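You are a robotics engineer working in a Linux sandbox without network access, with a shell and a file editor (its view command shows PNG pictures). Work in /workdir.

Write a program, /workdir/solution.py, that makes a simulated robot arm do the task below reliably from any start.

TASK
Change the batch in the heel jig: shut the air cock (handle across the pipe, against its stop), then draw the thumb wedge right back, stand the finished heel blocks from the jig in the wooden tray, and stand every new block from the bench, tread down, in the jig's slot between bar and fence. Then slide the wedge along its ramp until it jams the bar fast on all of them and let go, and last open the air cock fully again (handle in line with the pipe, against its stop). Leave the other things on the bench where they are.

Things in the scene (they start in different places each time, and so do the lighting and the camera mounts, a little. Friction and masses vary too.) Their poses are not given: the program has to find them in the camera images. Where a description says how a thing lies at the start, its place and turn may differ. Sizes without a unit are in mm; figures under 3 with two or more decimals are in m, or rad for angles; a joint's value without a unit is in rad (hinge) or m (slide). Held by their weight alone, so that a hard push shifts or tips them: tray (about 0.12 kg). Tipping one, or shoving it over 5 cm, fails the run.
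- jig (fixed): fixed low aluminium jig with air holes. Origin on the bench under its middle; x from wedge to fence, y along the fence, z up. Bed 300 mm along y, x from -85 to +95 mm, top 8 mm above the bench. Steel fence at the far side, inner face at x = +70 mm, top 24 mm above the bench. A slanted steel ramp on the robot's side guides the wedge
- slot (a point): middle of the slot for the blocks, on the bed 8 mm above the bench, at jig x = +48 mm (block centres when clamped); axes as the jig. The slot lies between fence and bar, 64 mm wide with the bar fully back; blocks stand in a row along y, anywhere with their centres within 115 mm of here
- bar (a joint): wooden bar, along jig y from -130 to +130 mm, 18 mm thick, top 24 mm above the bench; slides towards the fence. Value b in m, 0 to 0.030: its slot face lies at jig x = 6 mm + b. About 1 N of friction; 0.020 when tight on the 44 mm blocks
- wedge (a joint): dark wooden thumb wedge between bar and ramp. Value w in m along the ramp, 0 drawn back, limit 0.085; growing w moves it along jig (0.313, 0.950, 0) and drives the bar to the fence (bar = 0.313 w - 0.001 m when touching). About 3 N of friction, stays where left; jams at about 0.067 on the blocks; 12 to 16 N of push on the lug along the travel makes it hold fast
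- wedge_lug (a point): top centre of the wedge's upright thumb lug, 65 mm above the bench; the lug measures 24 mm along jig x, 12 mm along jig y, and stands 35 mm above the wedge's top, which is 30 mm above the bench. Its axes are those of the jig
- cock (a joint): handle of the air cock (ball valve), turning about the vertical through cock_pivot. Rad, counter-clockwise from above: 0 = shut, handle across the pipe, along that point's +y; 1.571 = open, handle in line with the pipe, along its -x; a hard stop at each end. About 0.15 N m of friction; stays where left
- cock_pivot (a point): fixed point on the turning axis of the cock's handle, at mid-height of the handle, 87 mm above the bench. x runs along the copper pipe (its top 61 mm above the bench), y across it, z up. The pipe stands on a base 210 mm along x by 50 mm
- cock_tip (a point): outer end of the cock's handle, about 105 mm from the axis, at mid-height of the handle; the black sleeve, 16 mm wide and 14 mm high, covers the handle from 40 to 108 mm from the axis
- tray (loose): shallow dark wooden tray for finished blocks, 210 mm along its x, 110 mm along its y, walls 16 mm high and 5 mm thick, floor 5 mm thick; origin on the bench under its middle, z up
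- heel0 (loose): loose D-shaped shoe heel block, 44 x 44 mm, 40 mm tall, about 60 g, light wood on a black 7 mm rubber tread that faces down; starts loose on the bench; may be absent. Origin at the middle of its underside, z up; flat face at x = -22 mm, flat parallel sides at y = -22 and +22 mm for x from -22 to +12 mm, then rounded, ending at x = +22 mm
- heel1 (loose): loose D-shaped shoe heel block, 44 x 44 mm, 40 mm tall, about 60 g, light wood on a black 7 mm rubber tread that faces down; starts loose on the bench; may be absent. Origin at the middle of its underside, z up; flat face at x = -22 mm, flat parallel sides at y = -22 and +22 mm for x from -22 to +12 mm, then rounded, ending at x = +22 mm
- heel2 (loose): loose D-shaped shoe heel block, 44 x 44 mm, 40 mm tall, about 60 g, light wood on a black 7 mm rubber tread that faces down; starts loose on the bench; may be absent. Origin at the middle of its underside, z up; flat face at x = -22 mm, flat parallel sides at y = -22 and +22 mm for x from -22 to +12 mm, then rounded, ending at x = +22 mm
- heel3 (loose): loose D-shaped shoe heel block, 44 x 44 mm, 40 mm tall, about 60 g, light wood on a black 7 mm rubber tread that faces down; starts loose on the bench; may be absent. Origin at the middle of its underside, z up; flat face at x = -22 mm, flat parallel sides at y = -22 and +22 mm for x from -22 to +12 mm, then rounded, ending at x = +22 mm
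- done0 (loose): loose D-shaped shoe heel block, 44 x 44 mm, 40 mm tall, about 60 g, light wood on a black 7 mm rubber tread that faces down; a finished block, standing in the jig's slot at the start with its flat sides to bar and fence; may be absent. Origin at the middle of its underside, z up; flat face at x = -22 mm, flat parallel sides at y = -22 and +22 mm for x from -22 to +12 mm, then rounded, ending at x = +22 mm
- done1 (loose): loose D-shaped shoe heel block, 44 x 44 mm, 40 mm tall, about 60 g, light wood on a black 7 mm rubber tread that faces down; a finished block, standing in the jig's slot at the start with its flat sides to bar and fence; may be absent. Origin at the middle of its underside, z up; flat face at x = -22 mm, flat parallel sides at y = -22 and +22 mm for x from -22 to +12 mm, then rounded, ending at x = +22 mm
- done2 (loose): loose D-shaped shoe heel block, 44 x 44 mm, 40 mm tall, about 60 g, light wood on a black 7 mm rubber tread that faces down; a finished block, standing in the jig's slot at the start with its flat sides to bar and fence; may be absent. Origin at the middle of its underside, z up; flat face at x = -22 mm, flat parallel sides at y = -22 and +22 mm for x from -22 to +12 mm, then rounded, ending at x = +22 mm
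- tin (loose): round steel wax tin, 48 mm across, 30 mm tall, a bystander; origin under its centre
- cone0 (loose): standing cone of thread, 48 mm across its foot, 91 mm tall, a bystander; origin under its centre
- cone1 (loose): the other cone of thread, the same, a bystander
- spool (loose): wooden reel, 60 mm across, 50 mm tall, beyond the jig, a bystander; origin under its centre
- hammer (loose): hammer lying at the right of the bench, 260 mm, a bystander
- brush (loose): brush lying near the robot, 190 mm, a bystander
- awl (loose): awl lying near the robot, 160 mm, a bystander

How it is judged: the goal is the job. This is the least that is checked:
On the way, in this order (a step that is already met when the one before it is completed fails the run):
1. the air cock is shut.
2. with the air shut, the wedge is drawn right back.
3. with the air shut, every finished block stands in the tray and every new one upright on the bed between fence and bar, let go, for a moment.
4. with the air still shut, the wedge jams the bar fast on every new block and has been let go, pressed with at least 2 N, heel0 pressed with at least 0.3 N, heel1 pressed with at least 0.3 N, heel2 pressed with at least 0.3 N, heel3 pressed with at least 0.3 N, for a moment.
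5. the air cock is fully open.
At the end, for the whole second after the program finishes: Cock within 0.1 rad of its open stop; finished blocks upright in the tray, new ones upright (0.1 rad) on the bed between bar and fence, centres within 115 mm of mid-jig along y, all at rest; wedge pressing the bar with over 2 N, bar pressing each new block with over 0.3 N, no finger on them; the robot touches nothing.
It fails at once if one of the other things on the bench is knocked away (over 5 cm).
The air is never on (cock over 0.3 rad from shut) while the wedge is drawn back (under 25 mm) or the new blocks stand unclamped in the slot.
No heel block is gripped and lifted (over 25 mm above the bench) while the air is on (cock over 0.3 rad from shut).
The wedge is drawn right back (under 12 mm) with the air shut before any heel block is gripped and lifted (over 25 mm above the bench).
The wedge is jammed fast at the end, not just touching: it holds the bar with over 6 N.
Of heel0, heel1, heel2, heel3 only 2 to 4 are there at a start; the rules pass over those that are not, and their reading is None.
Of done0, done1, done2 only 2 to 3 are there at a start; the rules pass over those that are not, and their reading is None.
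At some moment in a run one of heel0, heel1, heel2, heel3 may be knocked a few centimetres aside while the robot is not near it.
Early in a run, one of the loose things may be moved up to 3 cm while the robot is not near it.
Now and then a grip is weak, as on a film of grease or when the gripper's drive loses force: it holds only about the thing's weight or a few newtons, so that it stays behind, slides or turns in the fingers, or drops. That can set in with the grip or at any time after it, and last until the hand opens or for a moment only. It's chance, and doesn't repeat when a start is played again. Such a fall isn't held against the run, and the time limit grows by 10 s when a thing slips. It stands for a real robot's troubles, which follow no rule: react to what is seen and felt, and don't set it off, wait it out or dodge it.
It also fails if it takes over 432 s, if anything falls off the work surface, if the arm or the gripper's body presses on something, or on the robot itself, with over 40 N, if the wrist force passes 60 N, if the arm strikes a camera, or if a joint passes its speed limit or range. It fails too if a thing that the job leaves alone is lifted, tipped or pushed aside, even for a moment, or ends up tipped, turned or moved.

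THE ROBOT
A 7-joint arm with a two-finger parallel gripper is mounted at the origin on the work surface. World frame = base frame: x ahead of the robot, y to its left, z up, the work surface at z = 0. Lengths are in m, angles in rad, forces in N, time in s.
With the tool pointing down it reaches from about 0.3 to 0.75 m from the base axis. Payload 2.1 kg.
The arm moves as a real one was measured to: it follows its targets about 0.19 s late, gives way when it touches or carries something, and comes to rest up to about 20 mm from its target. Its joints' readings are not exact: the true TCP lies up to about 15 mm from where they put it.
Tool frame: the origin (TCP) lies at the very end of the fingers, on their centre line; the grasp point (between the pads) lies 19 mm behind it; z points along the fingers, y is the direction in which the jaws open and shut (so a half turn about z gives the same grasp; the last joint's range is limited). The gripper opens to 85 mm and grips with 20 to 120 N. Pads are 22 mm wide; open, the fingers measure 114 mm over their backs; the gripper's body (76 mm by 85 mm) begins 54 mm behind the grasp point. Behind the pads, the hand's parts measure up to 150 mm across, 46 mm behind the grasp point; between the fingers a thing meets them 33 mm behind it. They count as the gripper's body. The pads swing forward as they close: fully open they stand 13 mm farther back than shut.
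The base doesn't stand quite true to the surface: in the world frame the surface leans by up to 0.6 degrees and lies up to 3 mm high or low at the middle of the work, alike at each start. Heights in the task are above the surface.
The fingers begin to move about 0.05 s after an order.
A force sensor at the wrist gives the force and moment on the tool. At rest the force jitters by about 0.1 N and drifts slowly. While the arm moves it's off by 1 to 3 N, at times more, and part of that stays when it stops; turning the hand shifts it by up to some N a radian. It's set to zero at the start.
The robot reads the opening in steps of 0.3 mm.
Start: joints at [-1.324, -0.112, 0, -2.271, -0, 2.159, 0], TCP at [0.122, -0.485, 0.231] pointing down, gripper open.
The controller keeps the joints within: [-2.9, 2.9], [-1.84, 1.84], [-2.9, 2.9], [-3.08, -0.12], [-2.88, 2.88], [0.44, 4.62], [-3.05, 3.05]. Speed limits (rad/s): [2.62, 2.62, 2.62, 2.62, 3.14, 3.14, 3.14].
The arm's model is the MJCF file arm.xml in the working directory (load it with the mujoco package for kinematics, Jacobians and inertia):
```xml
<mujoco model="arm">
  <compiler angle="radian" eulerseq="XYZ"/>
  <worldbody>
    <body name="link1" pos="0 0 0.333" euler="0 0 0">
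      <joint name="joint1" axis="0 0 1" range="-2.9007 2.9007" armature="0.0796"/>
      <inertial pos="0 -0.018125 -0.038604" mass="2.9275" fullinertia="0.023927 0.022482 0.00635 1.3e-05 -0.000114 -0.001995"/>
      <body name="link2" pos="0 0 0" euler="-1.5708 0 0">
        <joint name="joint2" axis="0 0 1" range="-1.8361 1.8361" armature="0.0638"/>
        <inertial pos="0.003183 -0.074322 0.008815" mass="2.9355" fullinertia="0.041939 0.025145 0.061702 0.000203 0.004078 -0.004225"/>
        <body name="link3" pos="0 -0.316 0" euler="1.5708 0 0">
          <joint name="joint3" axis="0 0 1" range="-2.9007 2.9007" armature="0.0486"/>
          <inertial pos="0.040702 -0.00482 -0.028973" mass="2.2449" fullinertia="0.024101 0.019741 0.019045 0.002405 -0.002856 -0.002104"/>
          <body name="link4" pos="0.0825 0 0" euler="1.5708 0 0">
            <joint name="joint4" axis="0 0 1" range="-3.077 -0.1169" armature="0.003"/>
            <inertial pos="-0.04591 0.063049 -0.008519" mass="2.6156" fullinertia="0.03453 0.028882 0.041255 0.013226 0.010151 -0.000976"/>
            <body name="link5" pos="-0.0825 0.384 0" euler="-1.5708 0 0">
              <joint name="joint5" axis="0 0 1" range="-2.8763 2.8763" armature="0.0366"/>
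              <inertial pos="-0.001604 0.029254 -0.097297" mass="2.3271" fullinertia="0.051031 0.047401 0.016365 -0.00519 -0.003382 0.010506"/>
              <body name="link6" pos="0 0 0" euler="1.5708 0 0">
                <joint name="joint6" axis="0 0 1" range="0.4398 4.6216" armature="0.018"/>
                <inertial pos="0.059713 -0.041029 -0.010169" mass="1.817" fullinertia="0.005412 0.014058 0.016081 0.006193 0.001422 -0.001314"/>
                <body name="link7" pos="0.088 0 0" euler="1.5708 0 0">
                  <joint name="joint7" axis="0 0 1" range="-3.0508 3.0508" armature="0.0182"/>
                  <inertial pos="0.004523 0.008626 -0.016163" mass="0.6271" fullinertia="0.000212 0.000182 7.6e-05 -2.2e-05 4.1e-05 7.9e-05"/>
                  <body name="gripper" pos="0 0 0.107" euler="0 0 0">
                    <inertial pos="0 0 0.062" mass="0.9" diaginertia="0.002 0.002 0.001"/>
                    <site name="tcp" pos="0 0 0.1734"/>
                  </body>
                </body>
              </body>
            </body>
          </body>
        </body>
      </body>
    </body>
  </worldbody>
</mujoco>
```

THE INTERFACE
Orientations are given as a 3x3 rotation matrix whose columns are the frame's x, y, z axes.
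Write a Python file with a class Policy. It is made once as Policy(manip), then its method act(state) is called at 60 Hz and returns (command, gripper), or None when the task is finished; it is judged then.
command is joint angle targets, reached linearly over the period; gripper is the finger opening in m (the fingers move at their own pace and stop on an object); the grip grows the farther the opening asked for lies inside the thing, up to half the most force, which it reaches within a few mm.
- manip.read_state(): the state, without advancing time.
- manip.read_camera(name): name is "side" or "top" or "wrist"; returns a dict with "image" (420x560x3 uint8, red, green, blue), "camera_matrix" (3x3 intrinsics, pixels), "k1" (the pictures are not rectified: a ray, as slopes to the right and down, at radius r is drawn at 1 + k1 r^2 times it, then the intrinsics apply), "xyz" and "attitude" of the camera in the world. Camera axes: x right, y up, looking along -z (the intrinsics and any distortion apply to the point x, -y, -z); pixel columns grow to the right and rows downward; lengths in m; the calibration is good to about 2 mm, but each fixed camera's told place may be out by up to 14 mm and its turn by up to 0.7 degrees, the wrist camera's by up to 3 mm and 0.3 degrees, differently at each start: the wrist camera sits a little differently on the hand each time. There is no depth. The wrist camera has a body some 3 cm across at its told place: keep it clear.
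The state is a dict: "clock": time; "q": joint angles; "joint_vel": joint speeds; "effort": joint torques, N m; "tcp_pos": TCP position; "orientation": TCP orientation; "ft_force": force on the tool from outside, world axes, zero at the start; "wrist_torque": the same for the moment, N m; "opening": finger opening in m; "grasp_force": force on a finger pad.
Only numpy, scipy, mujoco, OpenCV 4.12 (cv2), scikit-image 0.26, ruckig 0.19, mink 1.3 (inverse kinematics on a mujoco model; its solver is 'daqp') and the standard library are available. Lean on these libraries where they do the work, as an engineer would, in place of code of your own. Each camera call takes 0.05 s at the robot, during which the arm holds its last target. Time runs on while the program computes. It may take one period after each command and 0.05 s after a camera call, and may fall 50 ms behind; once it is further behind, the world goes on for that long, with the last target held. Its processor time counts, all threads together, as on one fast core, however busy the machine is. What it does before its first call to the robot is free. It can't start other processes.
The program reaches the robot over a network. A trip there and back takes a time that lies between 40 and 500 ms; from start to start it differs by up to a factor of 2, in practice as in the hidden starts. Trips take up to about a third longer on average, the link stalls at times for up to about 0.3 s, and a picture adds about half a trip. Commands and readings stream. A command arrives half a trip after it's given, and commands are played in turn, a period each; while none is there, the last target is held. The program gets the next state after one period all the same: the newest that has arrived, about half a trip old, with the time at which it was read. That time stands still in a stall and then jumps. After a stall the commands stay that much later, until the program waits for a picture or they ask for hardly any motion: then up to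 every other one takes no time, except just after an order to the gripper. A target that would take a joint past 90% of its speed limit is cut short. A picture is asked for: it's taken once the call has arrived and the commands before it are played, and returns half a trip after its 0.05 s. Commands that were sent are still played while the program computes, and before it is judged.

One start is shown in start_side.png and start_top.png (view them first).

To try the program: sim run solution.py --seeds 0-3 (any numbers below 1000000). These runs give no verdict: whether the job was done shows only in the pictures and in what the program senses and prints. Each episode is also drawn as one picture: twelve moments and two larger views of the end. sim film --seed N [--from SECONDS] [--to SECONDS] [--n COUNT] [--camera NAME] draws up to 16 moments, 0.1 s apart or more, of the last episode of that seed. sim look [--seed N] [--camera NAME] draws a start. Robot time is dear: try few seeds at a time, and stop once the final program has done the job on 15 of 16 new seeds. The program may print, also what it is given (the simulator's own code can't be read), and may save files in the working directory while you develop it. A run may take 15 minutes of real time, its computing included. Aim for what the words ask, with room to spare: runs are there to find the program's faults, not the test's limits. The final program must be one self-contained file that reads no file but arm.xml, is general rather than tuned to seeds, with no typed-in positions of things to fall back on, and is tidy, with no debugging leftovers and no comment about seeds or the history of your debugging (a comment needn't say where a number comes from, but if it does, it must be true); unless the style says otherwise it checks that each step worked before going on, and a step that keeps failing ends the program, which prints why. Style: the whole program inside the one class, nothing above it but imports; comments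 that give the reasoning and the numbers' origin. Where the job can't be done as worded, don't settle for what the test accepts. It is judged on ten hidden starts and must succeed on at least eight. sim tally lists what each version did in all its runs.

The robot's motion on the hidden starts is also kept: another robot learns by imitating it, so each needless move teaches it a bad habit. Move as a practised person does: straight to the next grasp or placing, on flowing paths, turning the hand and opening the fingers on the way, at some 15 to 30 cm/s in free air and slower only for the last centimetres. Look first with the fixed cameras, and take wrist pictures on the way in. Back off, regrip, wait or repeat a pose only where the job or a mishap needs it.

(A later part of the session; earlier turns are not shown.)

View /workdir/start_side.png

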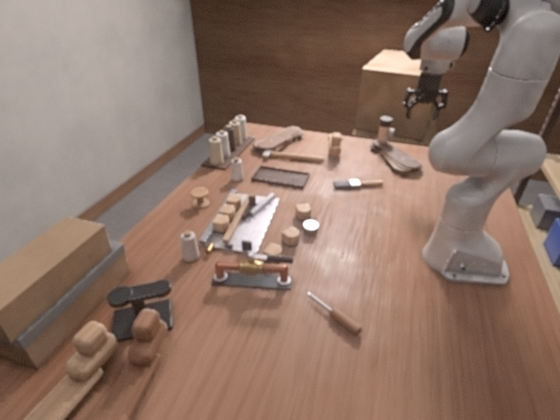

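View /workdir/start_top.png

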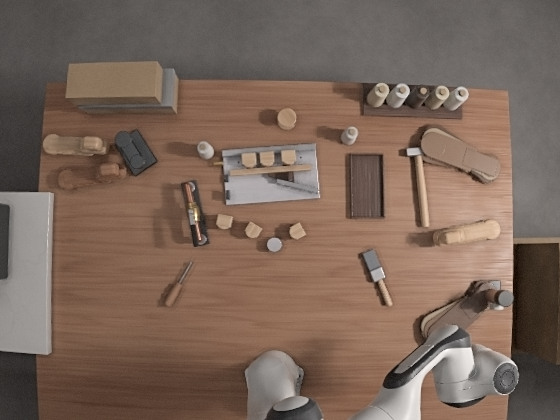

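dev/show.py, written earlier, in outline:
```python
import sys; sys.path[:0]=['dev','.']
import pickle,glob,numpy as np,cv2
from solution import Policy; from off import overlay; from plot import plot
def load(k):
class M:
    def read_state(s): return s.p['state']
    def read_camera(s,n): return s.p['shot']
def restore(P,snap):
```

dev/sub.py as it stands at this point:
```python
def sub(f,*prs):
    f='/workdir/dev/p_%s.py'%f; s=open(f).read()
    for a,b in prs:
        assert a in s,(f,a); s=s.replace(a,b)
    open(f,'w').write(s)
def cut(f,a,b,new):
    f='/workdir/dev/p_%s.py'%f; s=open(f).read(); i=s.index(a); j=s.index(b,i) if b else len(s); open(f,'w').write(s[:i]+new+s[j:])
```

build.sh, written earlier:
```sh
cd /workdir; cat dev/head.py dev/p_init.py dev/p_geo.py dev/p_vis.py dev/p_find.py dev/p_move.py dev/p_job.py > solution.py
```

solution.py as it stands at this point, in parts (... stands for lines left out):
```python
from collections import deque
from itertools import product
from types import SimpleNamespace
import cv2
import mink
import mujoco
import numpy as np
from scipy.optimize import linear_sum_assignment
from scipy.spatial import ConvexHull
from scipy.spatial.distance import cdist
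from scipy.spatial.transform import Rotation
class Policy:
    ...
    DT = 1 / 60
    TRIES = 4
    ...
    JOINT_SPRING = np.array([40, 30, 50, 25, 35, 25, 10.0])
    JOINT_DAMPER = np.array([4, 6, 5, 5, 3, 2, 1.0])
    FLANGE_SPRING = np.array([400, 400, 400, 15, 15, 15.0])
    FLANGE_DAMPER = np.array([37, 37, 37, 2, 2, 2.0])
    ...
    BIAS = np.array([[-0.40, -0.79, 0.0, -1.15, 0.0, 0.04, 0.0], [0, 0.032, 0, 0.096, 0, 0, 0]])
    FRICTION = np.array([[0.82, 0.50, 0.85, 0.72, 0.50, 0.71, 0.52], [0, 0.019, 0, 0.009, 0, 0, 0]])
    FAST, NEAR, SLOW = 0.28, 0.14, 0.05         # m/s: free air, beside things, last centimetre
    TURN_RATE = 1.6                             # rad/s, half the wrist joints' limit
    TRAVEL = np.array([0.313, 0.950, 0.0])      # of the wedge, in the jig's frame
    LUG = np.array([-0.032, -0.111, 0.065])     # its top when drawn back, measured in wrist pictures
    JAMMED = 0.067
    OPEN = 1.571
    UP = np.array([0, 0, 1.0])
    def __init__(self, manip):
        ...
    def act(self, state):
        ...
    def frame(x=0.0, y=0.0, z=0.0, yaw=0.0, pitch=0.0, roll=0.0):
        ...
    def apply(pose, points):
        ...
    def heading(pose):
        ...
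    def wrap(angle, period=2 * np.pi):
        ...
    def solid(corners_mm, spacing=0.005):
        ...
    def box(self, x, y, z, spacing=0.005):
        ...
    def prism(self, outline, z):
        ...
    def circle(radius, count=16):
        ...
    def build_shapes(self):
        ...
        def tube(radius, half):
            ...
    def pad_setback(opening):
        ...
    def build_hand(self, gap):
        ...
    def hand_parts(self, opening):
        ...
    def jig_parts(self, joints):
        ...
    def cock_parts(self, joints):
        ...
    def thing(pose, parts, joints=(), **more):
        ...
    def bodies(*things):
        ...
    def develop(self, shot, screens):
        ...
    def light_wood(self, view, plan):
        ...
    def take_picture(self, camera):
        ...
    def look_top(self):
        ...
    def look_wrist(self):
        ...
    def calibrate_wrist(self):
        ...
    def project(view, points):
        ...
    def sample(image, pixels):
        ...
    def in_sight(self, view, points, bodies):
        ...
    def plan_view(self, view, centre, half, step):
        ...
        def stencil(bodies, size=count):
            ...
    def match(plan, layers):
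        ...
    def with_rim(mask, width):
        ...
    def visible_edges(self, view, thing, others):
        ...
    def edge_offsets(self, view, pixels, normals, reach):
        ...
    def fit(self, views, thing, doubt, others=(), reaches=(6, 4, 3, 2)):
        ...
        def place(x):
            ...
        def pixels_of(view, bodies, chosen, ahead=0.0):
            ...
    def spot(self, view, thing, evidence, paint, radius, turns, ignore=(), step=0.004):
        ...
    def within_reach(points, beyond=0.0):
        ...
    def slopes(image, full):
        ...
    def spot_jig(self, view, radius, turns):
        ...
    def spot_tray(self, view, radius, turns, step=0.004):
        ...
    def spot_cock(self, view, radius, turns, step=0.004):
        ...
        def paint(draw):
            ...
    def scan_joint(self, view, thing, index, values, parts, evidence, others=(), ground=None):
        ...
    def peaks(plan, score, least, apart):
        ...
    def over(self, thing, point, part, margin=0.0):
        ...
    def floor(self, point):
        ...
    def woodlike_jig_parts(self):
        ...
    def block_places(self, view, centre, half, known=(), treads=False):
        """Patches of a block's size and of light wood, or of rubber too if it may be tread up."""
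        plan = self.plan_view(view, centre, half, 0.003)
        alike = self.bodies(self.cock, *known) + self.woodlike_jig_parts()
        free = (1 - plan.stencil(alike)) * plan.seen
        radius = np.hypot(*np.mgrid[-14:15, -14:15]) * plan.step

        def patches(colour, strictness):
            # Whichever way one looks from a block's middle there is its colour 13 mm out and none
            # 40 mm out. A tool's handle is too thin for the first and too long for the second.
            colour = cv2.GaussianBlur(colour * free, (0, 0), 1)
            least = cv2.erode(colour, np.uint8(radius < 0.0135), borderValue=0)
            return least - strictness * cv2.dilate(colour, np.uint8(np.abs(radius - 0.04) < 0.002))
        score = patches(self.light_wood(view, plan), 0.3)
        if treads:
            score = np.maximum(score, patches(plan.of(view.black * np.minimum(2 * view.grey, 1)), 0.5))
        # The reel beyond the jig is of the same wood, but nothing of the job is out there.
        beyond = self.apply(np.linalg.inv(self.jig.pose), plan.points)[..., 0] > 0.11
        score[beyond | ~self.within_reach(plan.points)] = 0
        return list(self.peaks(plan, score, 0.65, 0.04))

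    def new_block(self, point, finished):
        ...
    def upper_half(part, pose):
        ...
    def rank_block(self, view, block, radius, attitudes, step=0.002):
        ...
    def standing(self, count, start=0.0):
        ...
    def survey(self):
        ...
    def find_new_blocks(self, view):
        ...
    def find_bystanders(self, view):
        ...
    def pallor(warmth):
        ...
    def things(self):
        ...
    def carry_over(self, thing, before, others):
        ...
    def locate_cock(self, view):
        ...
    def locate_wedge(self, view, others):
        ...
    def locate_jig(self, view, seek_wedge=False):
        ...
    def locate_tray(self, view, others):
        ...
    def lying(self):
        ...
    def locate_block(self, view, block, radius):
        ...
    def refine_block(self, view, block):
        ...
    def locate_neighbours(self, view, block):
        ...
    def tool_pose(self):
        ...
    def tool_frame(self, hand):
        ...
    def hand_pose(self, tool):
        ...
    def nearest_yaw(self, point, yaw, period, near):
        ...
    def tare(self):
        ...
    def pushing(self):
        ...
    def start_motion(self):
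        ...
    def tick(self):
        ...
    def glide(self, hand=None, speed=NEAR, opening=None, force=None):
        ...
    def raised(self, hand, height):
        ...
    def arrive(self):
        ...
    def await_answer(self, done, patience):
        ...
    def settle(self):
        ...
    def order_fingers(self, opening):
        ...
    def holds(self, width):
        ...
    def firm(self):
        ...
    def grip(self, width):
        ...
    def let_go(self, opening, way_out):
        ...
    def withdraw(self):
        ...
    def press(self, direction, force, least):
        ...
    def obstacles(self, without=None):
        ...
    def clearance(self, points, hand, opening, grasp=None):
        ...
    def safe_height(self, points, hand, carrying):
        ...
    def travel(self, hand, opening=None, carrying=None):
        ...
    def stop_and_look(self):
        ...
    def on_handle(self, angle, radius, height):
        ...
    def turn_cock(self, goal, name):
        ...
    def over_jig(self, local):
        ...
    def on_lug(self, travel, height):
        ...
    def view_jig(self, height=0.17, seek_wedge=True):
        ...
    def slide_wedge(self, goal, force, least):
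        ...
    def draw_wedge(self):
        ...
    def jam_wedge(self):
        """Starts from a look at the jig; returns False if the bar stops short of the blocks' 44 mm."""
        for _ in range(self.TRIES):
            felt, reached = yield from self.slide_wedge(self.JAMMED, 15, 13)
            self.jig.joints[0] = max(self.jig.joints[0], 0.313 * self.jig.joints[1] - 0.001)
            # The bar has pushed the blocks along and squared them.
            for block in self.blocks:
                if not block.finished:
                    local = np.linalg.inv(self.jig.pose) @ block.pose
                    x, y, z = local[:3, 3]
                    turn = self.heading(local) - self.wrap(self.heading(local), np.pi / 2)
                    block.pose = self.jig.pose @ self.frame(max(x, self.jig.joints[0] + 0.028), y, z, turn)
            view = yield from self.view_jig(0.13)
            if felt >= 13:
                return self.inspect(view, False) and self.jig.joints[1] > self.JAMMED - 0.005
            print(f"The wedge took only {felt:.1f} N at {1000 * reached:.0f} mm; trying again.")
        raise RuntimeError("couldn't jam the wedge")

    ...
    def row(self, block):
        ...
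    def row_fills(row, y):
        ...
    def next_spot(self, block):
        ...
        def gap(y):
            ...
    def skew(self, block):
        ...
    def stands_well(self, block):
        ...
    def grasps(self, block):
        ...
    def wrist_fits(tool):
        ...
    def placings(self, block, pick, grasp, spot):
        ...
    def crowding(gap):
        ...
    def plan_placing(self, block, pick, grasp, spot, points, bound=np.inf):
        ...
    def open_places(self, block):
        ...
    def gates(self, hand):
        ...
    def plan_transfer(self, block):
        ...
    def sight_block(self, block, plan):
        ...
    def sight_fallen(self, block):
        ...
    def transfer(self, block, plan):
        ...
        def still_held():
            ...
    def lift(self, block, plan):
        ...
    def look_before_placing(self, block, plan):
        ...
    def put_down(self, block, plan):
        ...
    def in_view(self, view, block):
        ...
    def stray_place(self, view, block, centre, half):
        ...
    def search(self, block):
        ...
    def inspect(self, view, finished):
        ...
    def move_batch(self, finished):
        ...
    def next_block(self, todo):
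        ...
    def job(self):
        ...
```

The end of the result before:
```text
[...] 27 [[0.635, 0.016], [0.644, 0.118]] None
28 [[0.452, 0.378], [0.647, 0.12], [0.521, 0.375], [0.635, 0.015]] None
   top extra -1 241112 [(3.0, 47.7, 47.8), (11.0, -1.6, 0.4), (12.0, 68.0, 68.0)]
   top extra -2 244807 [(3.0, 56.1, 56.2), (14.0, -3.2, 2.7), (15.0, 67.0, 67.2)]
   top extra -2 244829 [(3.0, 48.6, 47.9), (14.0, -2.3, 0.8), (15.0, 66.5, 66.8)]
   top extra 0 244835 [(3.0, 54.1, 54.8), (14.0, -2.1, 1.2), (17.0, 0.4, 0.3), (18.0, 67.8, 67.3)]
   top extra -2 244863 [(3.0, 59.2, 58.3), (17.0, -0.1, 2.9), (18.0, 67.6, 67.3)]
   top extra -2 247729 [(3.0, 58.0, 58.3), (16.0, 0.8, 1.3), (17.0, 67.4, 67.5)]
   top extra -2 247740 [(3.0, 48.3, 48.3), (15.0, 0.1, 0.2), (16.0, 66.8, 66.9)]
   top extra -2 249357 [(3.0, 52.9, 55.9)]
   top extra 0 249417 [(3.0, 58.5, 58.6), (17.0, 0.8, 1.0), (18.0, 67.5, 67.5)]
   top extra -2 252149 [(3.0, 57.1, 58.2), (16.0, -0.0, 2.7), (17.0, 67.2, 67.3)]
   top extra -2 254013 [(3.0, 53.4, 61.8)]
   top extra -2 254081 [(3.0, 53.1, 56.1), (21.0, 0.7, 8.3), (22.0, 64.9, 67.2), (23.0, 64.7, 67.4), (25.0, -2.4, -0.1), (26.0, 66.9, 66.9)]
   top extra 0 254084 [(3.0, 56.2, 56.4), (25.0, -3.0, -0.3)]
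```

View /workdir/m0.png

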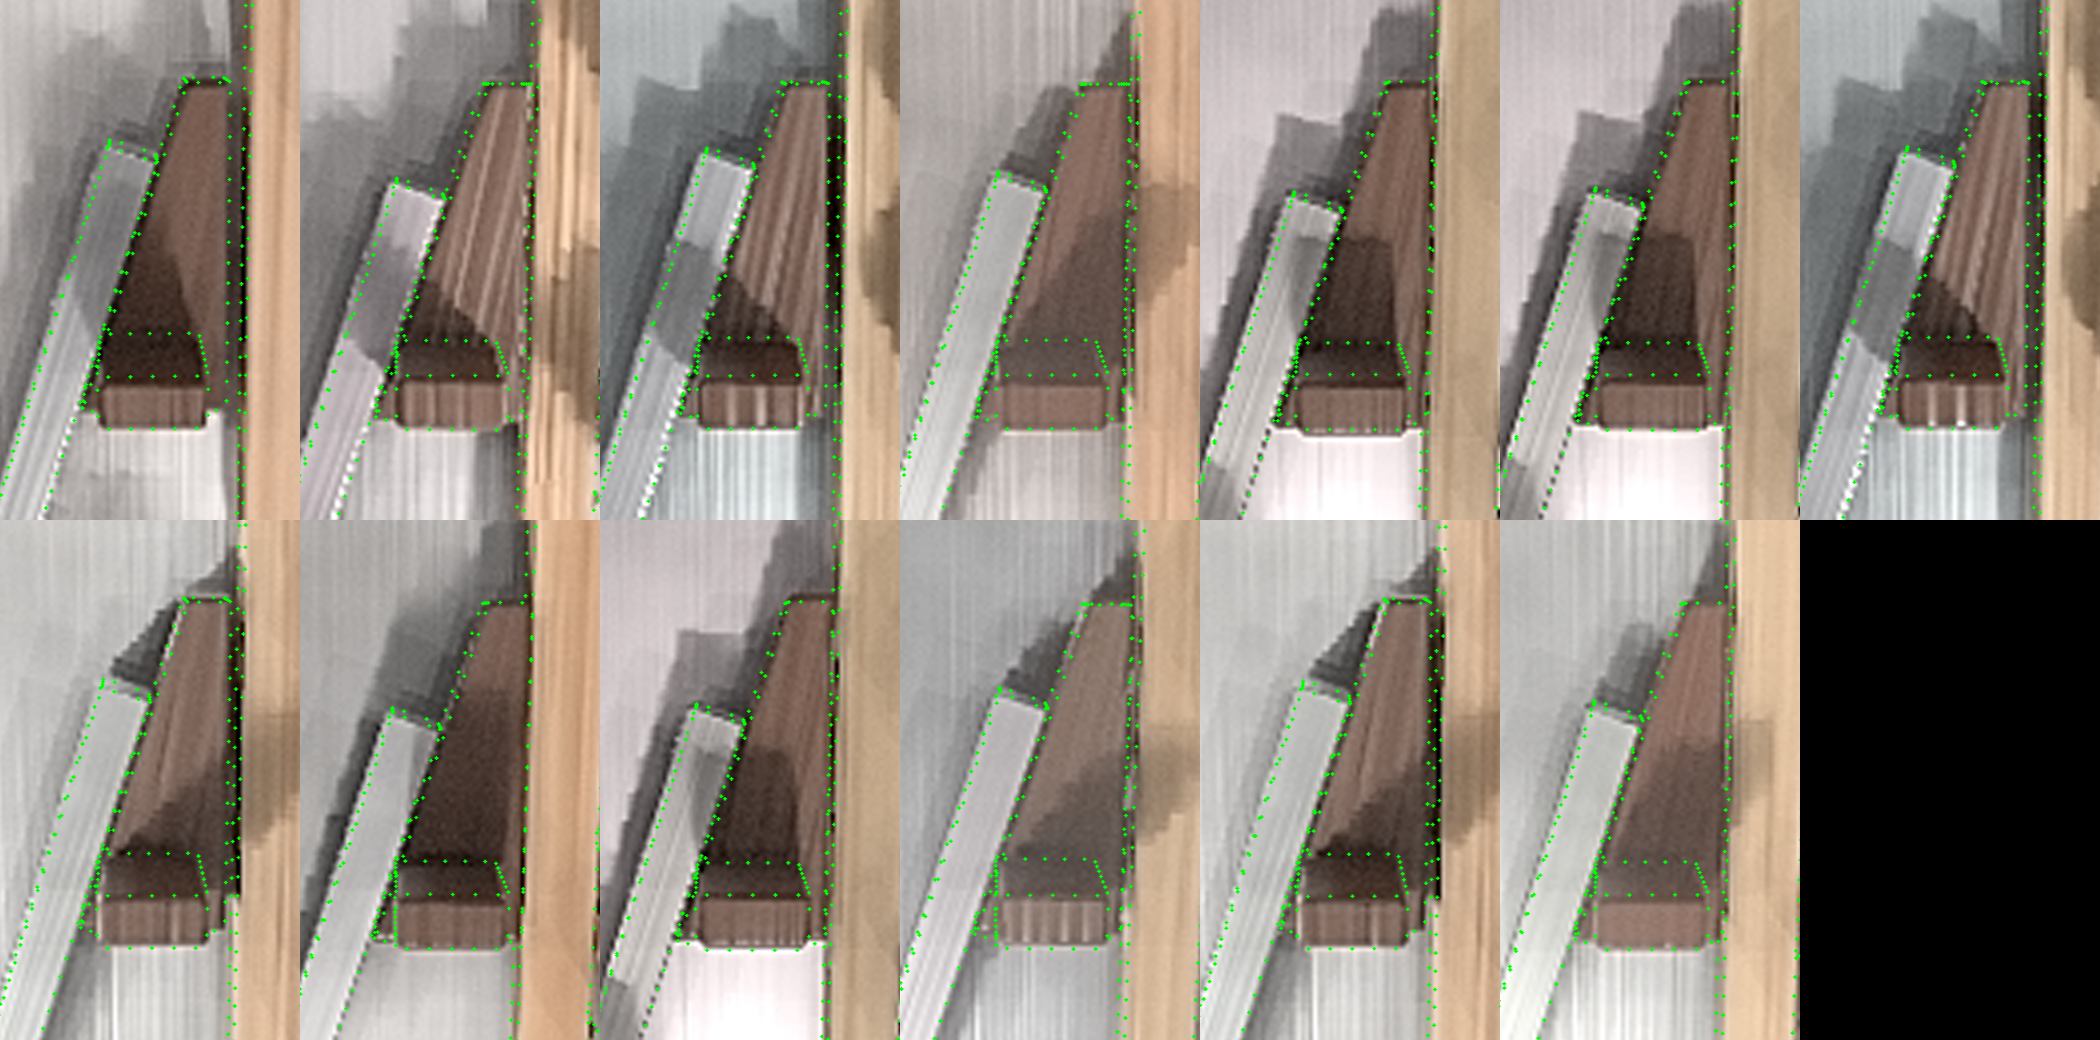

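```bash
cd /workdir && python - <<'E'
import sys; sys.path[:0]=['dev','.']
from show import *; import time
log,pics,ev,by=load('254084'); P=Policy(M())
v=setup(P,pics[13],'before',by); plan=P.plan_view(v,np.array([.452,-.188,.035]),.027,.003)
np.set_printoptions(linewidth=200)
for k in ('black','warmth','light'): print(k); print((plan.of(getattr(v,k))*10).round().astype(int)[::2,::2])
import glob
for f in sorted(glob.glob('data/run_*'))[2:]:
    log,pics,ev,by=load(f[-10:-4])
    print([np.round(p['after'][0]['joints']*1000,1).tolist() for p in pics[4:] if 'after' in p and p['after'][0]['joints'][1]>.06][:1])
E
```

```text
black
[[ 0  0  0  0  0  0  0  0  0  0]
 [ 0  0  0  0  0  0  0  0  0  0]
 [ 0  0  0  0  0  0  0  0  0  0]
 [ 0  0  1  6  8  6  3  0  0  0]
 [ 0  0  5 10 10  9  8  3  0  0]
 [ 0  0  7 10 10  9  9  6  0  0]
 [ 0  0  6 10 10 10  9  3  0  0]
 [ 0  1  2  8 10 10  6  0  0  0]
 [ 0  0  0  1  5  6  2  0  0  0]
 [ 0  0  0  0  0  0  0  0  0  0]]
warmth
[[10 10  9  9  9  9  9 10 10  9]
 [10  9  8  7  7  8  8  9  9 10]
 [ 9  8  7  6  7  8  7  7  8  9]
 [ 9  7  5  4  4  4  5  7  8  8]
 [ 8  7  4  3  3  3  3  5  8  9]
 [ 8  6  4  3  2  2  3  4  7  8]
 [ 8  7  4  3  3  3  3  5  7  8]
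 [ 8  9  6  4  3  3  4  6  8 10]
 [ 9  9  8  6  4  4  6  7  9 10]
 [ 9 10  9  7  7  6  7  8  9 10]]
light
[[ 1  1  1  1  1  2  1  1  1  2]
 [ 1  1  1  1  0  0  1  1  1  1]
 [ 1  1 -1 -2 -4 -5 -2  0  1  1]
 [ 1 -1 -3 -4 -4 -4 -4 -3 -1  1]
 [ 0 -3 -3 -4 -4 -4 -4 -5 -5 -1]
 [ 0 -3 -4 -4 -4 -4 -4 -4 -4  0]
 [ 0 -4 -5 -4 -4 -4 -4 -4 -3 -1]
 [ 0 -5 -5 -5 -5 -5 -4 -4 -3 -2]
 [ 0 -3 -4 -5 -5 -4 -4 -3 -3 -3]
 [ 1 -1 -2 -3 -5 -4 -3 -3 -3 -2]]
[[20.1, 68.0]]
[[19.7, 67.2]]
[[19.9, 66.8]]
[[20.2, 67.3]]
[[20.7, 67.3]]
[[20.6, 67.5]]
[[19.8, 66.9]]
[]
[[19.9, 67.5]]
[[20.6, 67.3]]
[]
[[20.0, 67.2]]
[]
```

```bash
cd /workdir && cat > /tmp/e.py <<'E'
import sys; sys.path.insert(0,'dev')
from sub import *
sub('find',("""            score = np.maximum(score, patches(plan.of(view.black * np.minimum(2 * view.grey, 1)), 0.5))
""","""            dull = np.clip((-0.1 - view.light) / 0.2, 0, 1) * np.clip((0.85 - view.warmth) / 0.25, 0, 1)
            score = np.maximum(score, patches(plan.of(dull), 0.4))
"""))
sub('job',("""                return self.inspect(view, False) and self.jig.joints[1] > self.JAMMED - 0.005
""","""                # The pictures give the bar to about 0.5 mm and the wedge to about 2 mm.
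                return self.inspect(view, False) and (self.jig.joints > [0.0187, self.JAMMED - 0.007]).all()
"""))
E
python /tmp/e.py && sh dev/build.sh
python - <<'E'
import sys; sys.path[:0]=['dev','.']
from show import *; import time
log,pics,ev,by=load('254084'); P=Policy(M())
for i in (12,13,17,20,27,28):
    v=setup(P,pics[i],'before',by); b=[b for b in P.blocks if b.tumbled][0]
    top=pics[i]['name']=='top'; c=np.array([.5,0,.035]) if top else b.pose[:3,3]+[0,0,.01]
    print(i,np.round(P.block_places(v,c,.5 if top else .3,treads=True),3)[:,:2].tolist(),P.stray_place(v,b,c,.5 if top else .3))
import glob
for f in sorted(glob.glob('data/run_*'))[2:]:
    log,pics,ev,by=load(f[-10:-4]); o=[]
    v=setup(P,pics[0],'after',by); a=[np.array([.5,0,.035]),.5]; print(len(P.block_places(v,*a,treads=True))-len(P.block_places(v,*a)),end=' ')
E
sim run dev/drop.py --seeds 13,14,15,16
```

```text
12 [[0.449, -0.182]] [ 0.44930339 -0.18153686  0.03165558]
13 [[0.452, -0.183], [0.452, 0.375], [0.647, 0.12], [0.521, 0.378], [0.371, -0.255]] [ 0.452 -0.183  0.035]
17 [[0.562, 0.047], [0.457, -0.187]] [0.56157813 0.04747705 0.04015954]
20 [[0.655, 0.122], [0.559, 0.044]] [0.55883272 0.0437725  0.03631458]
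27 [[0.635, 0.016], [0.644, 0.118]] None
28 [[0.452, -0.183], [0.452, 0.378], [0.647, 0.12], [0.521, 0.375], [0.635, 0.015]] [ 0.452 -0.183  0.035]
0 0 0 0 0 0 0 0 0 0 0 0 0 seed 13: ran (108.56 s, 4.96 s of it while the program computed)
  peaks (forces smoothed over 0.04 s; joint_speed as a share of its limit): {'wrist_N': 29.99, 'joint_speed': 0.85}
  printed:
    INJECT 55.0 [ 0.475 -0.165  0.102]
    A block slipped out of the fingers; looking for it.
    INJECT 66.1 [ 0.429 -0.141  0.12 ]
    A block slipped out of the fingers; looking for it.
    The grip on a block isn't firm; looking again.
    The grip on a block isn't firm; looking again.
    The grip on a block isn't firm; looking again.
    INJECT 87.0 [ 0.58  -0.062  0.112]
    A block slipped out of the fingers; looking for it.
    Stopped at 107 s: a block can't be brought to its place
    data/run_17992258088.pkl trip 0.36 wc [-0.4  1.2  2.3]
seed 14: ran (54.7 s, 4.02 s of it while the program computed)
  peaks (forces smoothed over 0.04 s; joint_speed as a share of its limit): {'wrist_N': 8.26, 'joint_speed': 0.69}
  printed:
    INJECT 17.2 [ 0.602 -0.029  0.095]
    A block slipped out of the fingers; looking for it.
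    INJECT 23.3 [0.453 0.373 0.085]
    A block slipped out of the fingers; looking for it.
    The grip on a block isn't firm; looking again.
    The grip on a block isn't firm; looking again.
    The grip on a block isn't firm; looking again.
    The grip on a block isn't firm; looking again.
    The grip on a block isn't firm; looking again.
    Stopped at 53 s: a block can't be brought to its place
    data/run_17992258119.pkl trip 0.22 wc [-1.5  0.5  1.1]
seed 15: stopped at 39.35 s: the force at the wrist passed 60 N (39.35 s, 2.6 s of it while the program computed)
  peaks (forces smoothed over 0.04 s; joint_speed as a share of its limit): {'wrist_N': 62.24, 'joint_speed': 0.79}
  printed:
    INJECT 19.9 [0.581 0.067 0.104]
    A block slipped out of the fingers; looking for it.
    The grip on a block isn't firm; looking again.
    INJECT 34.6 [0.469 0.051 0.089]
    A block slipped out of the fingers; looking for it.
seed 16: ran (114.3 s, 5.65 s of it while the program computed)
  peaks (forces smoothed over 0.04 s; joint_speed as a share of its limit): {'wrist_N': 25.7, 'joint_speed': 0.69}
  printed:
    The wedge stopped 11 mm from its end (12.5 N); trying again.
    INJECT 54.6 [0.691 0.035 0.068]
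    A block slipped out of the fingers; looking for it.
    INJECT 62.6 [ 0.688 -0.02   0.045]
    A block slipped out of the fingers; looking for it.
    INJECT 69.8 [0.467 0.163 0.089]
    A block slipped out of the fingers; looking for it.
    The grip on a block isn't firm; looking again.
    Batch changed in 113 s.
    data/run_17992258069.pkl trip 0.27 wc [-1.7 -0.8  2.5]
seed 13 drawn, picture: /workdir/pics/film_21_13.png
seed 14 drawn, picture: /workdir/pics/film_21_14.png
seed 15 drawn, picture: /workdir/pics/film_21_15.png
seed 16 drawn, picture: /workdir/pics/film_21_16.png
4 run
```

```bash
cd /workdir && ls -t data | head -5; python dev/show.py 258119 e | cut -c1-170 | sed -n '6,90p'; python dev/show.py 258119 p; cp m0.png m2.png;  python dev/show.py 258088 e | cut -c1-170 | sed -n '25,90p'; python dev/show.py 258088 p $(seq 9 28)
```

View /workdir/m2.png

View /workdir/m0.png

```text
run_17992258069.pkl
run_17992258088.pkl
run_17992258119.pkl
run_17992258239.pkl
run_17992254081.pkl
13.09 3 plan 0.16 6.3 [0.627, -0.04, 0.031, -1.442, 0.0, 0.0] 0.064 True [0.432, 0.426, 0.028, -1.769, -0.0, 0.0]
13.09 3 transfer 0 False
14.69 4 plan 0.18 7.4 [0.63, -0.044, 0.031, -1.423, 0.0, 0.0] 0.064 True [0.432, 0.426, 0.028, -1.769, -0.0, 0.0]
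16.32 4 GRIP 0.044 True 0.0425 61.4 ([-0.3, -0.4, 1.1], [0.0, -0.001, -0.001]) [2.1, -0.5, -0.2]
17.21 4 INJECT
17.7 4 transfer 0 True
19.23 5 plan 0.25 7.0 [0.613, -0.045, 0.039, -1.401, 0.0, -0.298] 0.064 True [0.432, 0.427, 0.028, -1.769, 0.031, 0.0]
21.45 5 GRIP 0.044 True 0.043 60.1 ([1.3, 1.8, -0.2], [-0.0, 0.007, 0.005]) [-0.1, -0.2, -0.8]
23.27 5 INJECT
23.83 5 transfer 0 True
26.67 7 plan 29.29 8.4 [0.425, 0.347, 0.022, -1.636, 0.0, 0.19] 0.064 False [0.424, 0.172, 0.019, 0.385, 0.122, 0.0]
29.11 7 GRIP 0.04 True 0.0414 58.1 ([-1.3, -0.1, 1.5], [-0.001, -0.001, -0.003]) [-0.3, -0.5, 0.0]
32.25 7 PRESS 2.5 5.5 ([-0.2, -0.2, 3.2], [-0.001, -0.003, 0.004]) [2.0, 1.5, -5.5]
32.67 7 transfer 0 True
34.04 8 plan 0.29 22.2 [0.426, 0.166, 0.022, 0.368, 0.0, 0.0] 0.064 True [0.432, 0.426, 0.028, -0.198, -0.0, 0.0]
36.73 8 GRIP 0.044 False 0.039 60.5 ([0.5, -0.2, 1.6], [-0.004, -0.003, 0.003]) [0.9, -0.2, -1.7]
36.8 8 transfer 0 True
38.1 9 plan 0.28 22.2 [0.427, 0.165, 0.023, 0.349, 0.0, 0.0] 0.064 True [0.432, 0.426, 0.028, -0.198, -0.0, 0.0]
40.77 9 GRIP 0.044 False 0.039 60.4 ([0.3, -0.3, 1.4], [-0.003, -0.003, 0.003]) [0.7, 0.4, -2.2]
40.86 9 transfer 0 True
42.21 10 plan 0.27 22.2 [0.428, 0.165, 0.023, 0.335, 0.0, 0.0] 0.064 True [0.432, 0.426, 0.028, -0.198, -0.0, 0.0]
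44.88 10 GRIP 0.044 False 0.039 60.5 ([0.3, -0.3, 1.5], [-0.003, -0.003, 0.003]) [0.7, -0.0, -2.3]
44.97 10 transfer 0 True
46.31 11 plan 0.27 21.5 [0.428, 0.164, 0.025, 0.318, 0.0, -0.045] 0.064 True [0.43, 0.427, 0.029, -0.198, 0.13, 0.0]
48.99 11 GRIP 0.044 False 0.039 60.2 ([0.7, 0.1, 1.6], [-0.004, -0.004, 0.003]) [0.5, 0.3, -1.8]
49.08 11 transfer 0 True
50.38 12 plan 0.26 22.2 [0.43, 0.165, 0.023, 0.322, 0.0, 0.0] 0.064 True [0.432, 0.426, 0.028, -0.198, 0.0, 0.0]
53.08 12 GRIP 0.044 False 0.039 60.6 ([0.6, -0.9, 1.6], [0.0, -0.003, -0.002]) [1.5, 0.6, -2.5]
53.17 12 transfer 0 True
49.4 11 PRESS 2.5 4.3 ([-1.0, -0.8, 1.1], [0.001, -0.004, -0.003]) [1.3, -0.7, -4.3]
49.91 11 plan 0.39 12.9 [0.368, -0.252, 0.021, -1.245, 0.0, 0.0] 0.064 True [0.626, -0.042, 0.03, -1.639, 0.0, 0.0]
49.91 11 transfer 3 False
52.52 12 plan 0.2 12.9 [0.368, -0.251, 0.021, -1.259, 0.0, 0.0] 0.064 True [0.626, -0.042, 0.03, -1.639, 0.0, 0.0]
54.28 12 GRIP 0.044 True 0.0428 62.7 ([0.6, -0.4, 2.5], [0.002, -0.004, 0.002]) [0.1, -0.1, 0.5]
55.02 12 INJECT
55.53 12 transfer 3 True
60.38 15 plan 32.53 22.5 [0.48, -0.118, 0.024, 0.032, -0.796, -0.13] 0.064 False [0.406, -0.19, 0.02, 1.14, 0.9, 0.0]
64.7 16 GRIP 0.044 True 0.0433 59.4 ([-3.7, 1.2, -3.1], [-0.002, 0.006, 0.002]) [2.5, -0.6, -2.4]
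66.13 16 INJECT
66.68 16 transfer 3 True
69.77 18 plan 1.22 12.9 [0.34, -0.166, 0.019, 0.438, 0.0, 0.0] 0.064 True [0.626, -0.042, 0.03, -1.639, 0.0, 0.0]
72.58 18 GRIP 0.044 False 0.0323 14.5 ([-9.3, -11.3, 18.4], [-0.003, -0.225, -0.05]) [3.0, 1.1, -18.2]
72.68 18 transfer 3 True
74.22 19 plan 1.04 12.9 [0.345, -0.162, 0.018, 0.403, 0.0, 0.0] 0.064 True [0.626, -0.042, 0.03, -1.639, 0.0, 0.0]
77.25 19 GRIP 0.044 False 0.0323 19.1 ([-9.7, -14.7, 20.1], [-0.006, -0.229, -0.042]) [3.9, 2.1, -18.9]
77.29 19 transfer 3 True
78.78 20 plan 1.02 12.9 [0.345, -0.16, 0.018, 0.368, 0.0, 0.0] 0.064 True [0.626, -0.042, 0.03, -1.639, -0.0, 0.0]
81.65 20 GRIP 0.044 False 0.0323 16.8 ([-10.7, -14.3, 19.9], [-0.006, -0.228, -0.031]) [4.2, 2.1, -19.0]
81.73 20 transfer 3 True
83.23 21 plan 1.0 12.9 [0.346, -0.159, 0.018, 0.29, 0.0, 0.0] 0.064 True [0.626, -0.042, 0.03, -1.639, 0.0, 0.0]
85.5 21 GRIP 0.044 True 0.0428 60.5 ([-16.6, 4.1, -2.5], [-0.006, -0.215, 0.023]) [-0.2, 0.7, -0.3]
87.03 21 INJECT
87.48 21 transfer 3 True
90.72 23 plan 29.06 20.4 [0.441, -0.094, 0.019, 0.58, 0.0, 0.0] 0.064 False [0.406, -0.164, 0.019, 1.186, 0.0, 0.0]
93.92 23 GRIP 0.044 True 0.0425 63.4 ([-0.0, -0.4, 1.5], [0.008, 0.002, -0.004]) [0.4, -0.1, -1.3]
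96.22 23 PRESS 2.5 4.3 ([-2.5, 0.3, 1.8], [0.009, 0.004, 0.004]) [2.3, -0.8, -4.3]
96.56 23 transfer 3 True
98.15 24 plan 13.52 20.4 [0.406, -0.157, 0.017, 1.19, 0.8, 0.0] 0.064 False [0.405, -0.159, 0.03, 1.184, -0.771, 0.0]
102.42 25 GRIP 0.044 True 0.0425 62.2 ([-1.2, 2.2, -0.2], [-0.002, -0.011, 0.003]) [-0.8, -1.4, -3.7]
106.46 25 PRESS 2.5 5.7 ([-2.7, -0.7, -1.8], [-0.003, 0.008, 0.004]) [3.5, 0.7, -5.7]
106.88 25 transfer 3 True
Traceback (most recent call last):
  File "/workdir/dev/show.py", line 28, in <module>
    p=pics[i]; v=setup(P,p,'after',by); v2=overlay(P,v,p['shot']['image'],P.things(),2); v2=cv2.resize(v2,None,fx=sc/2*.85,fy=sc/2*.85,interpolation=cv2.INTER_AREA)
      ~~~~^^^
IndexError: list index out of range
```

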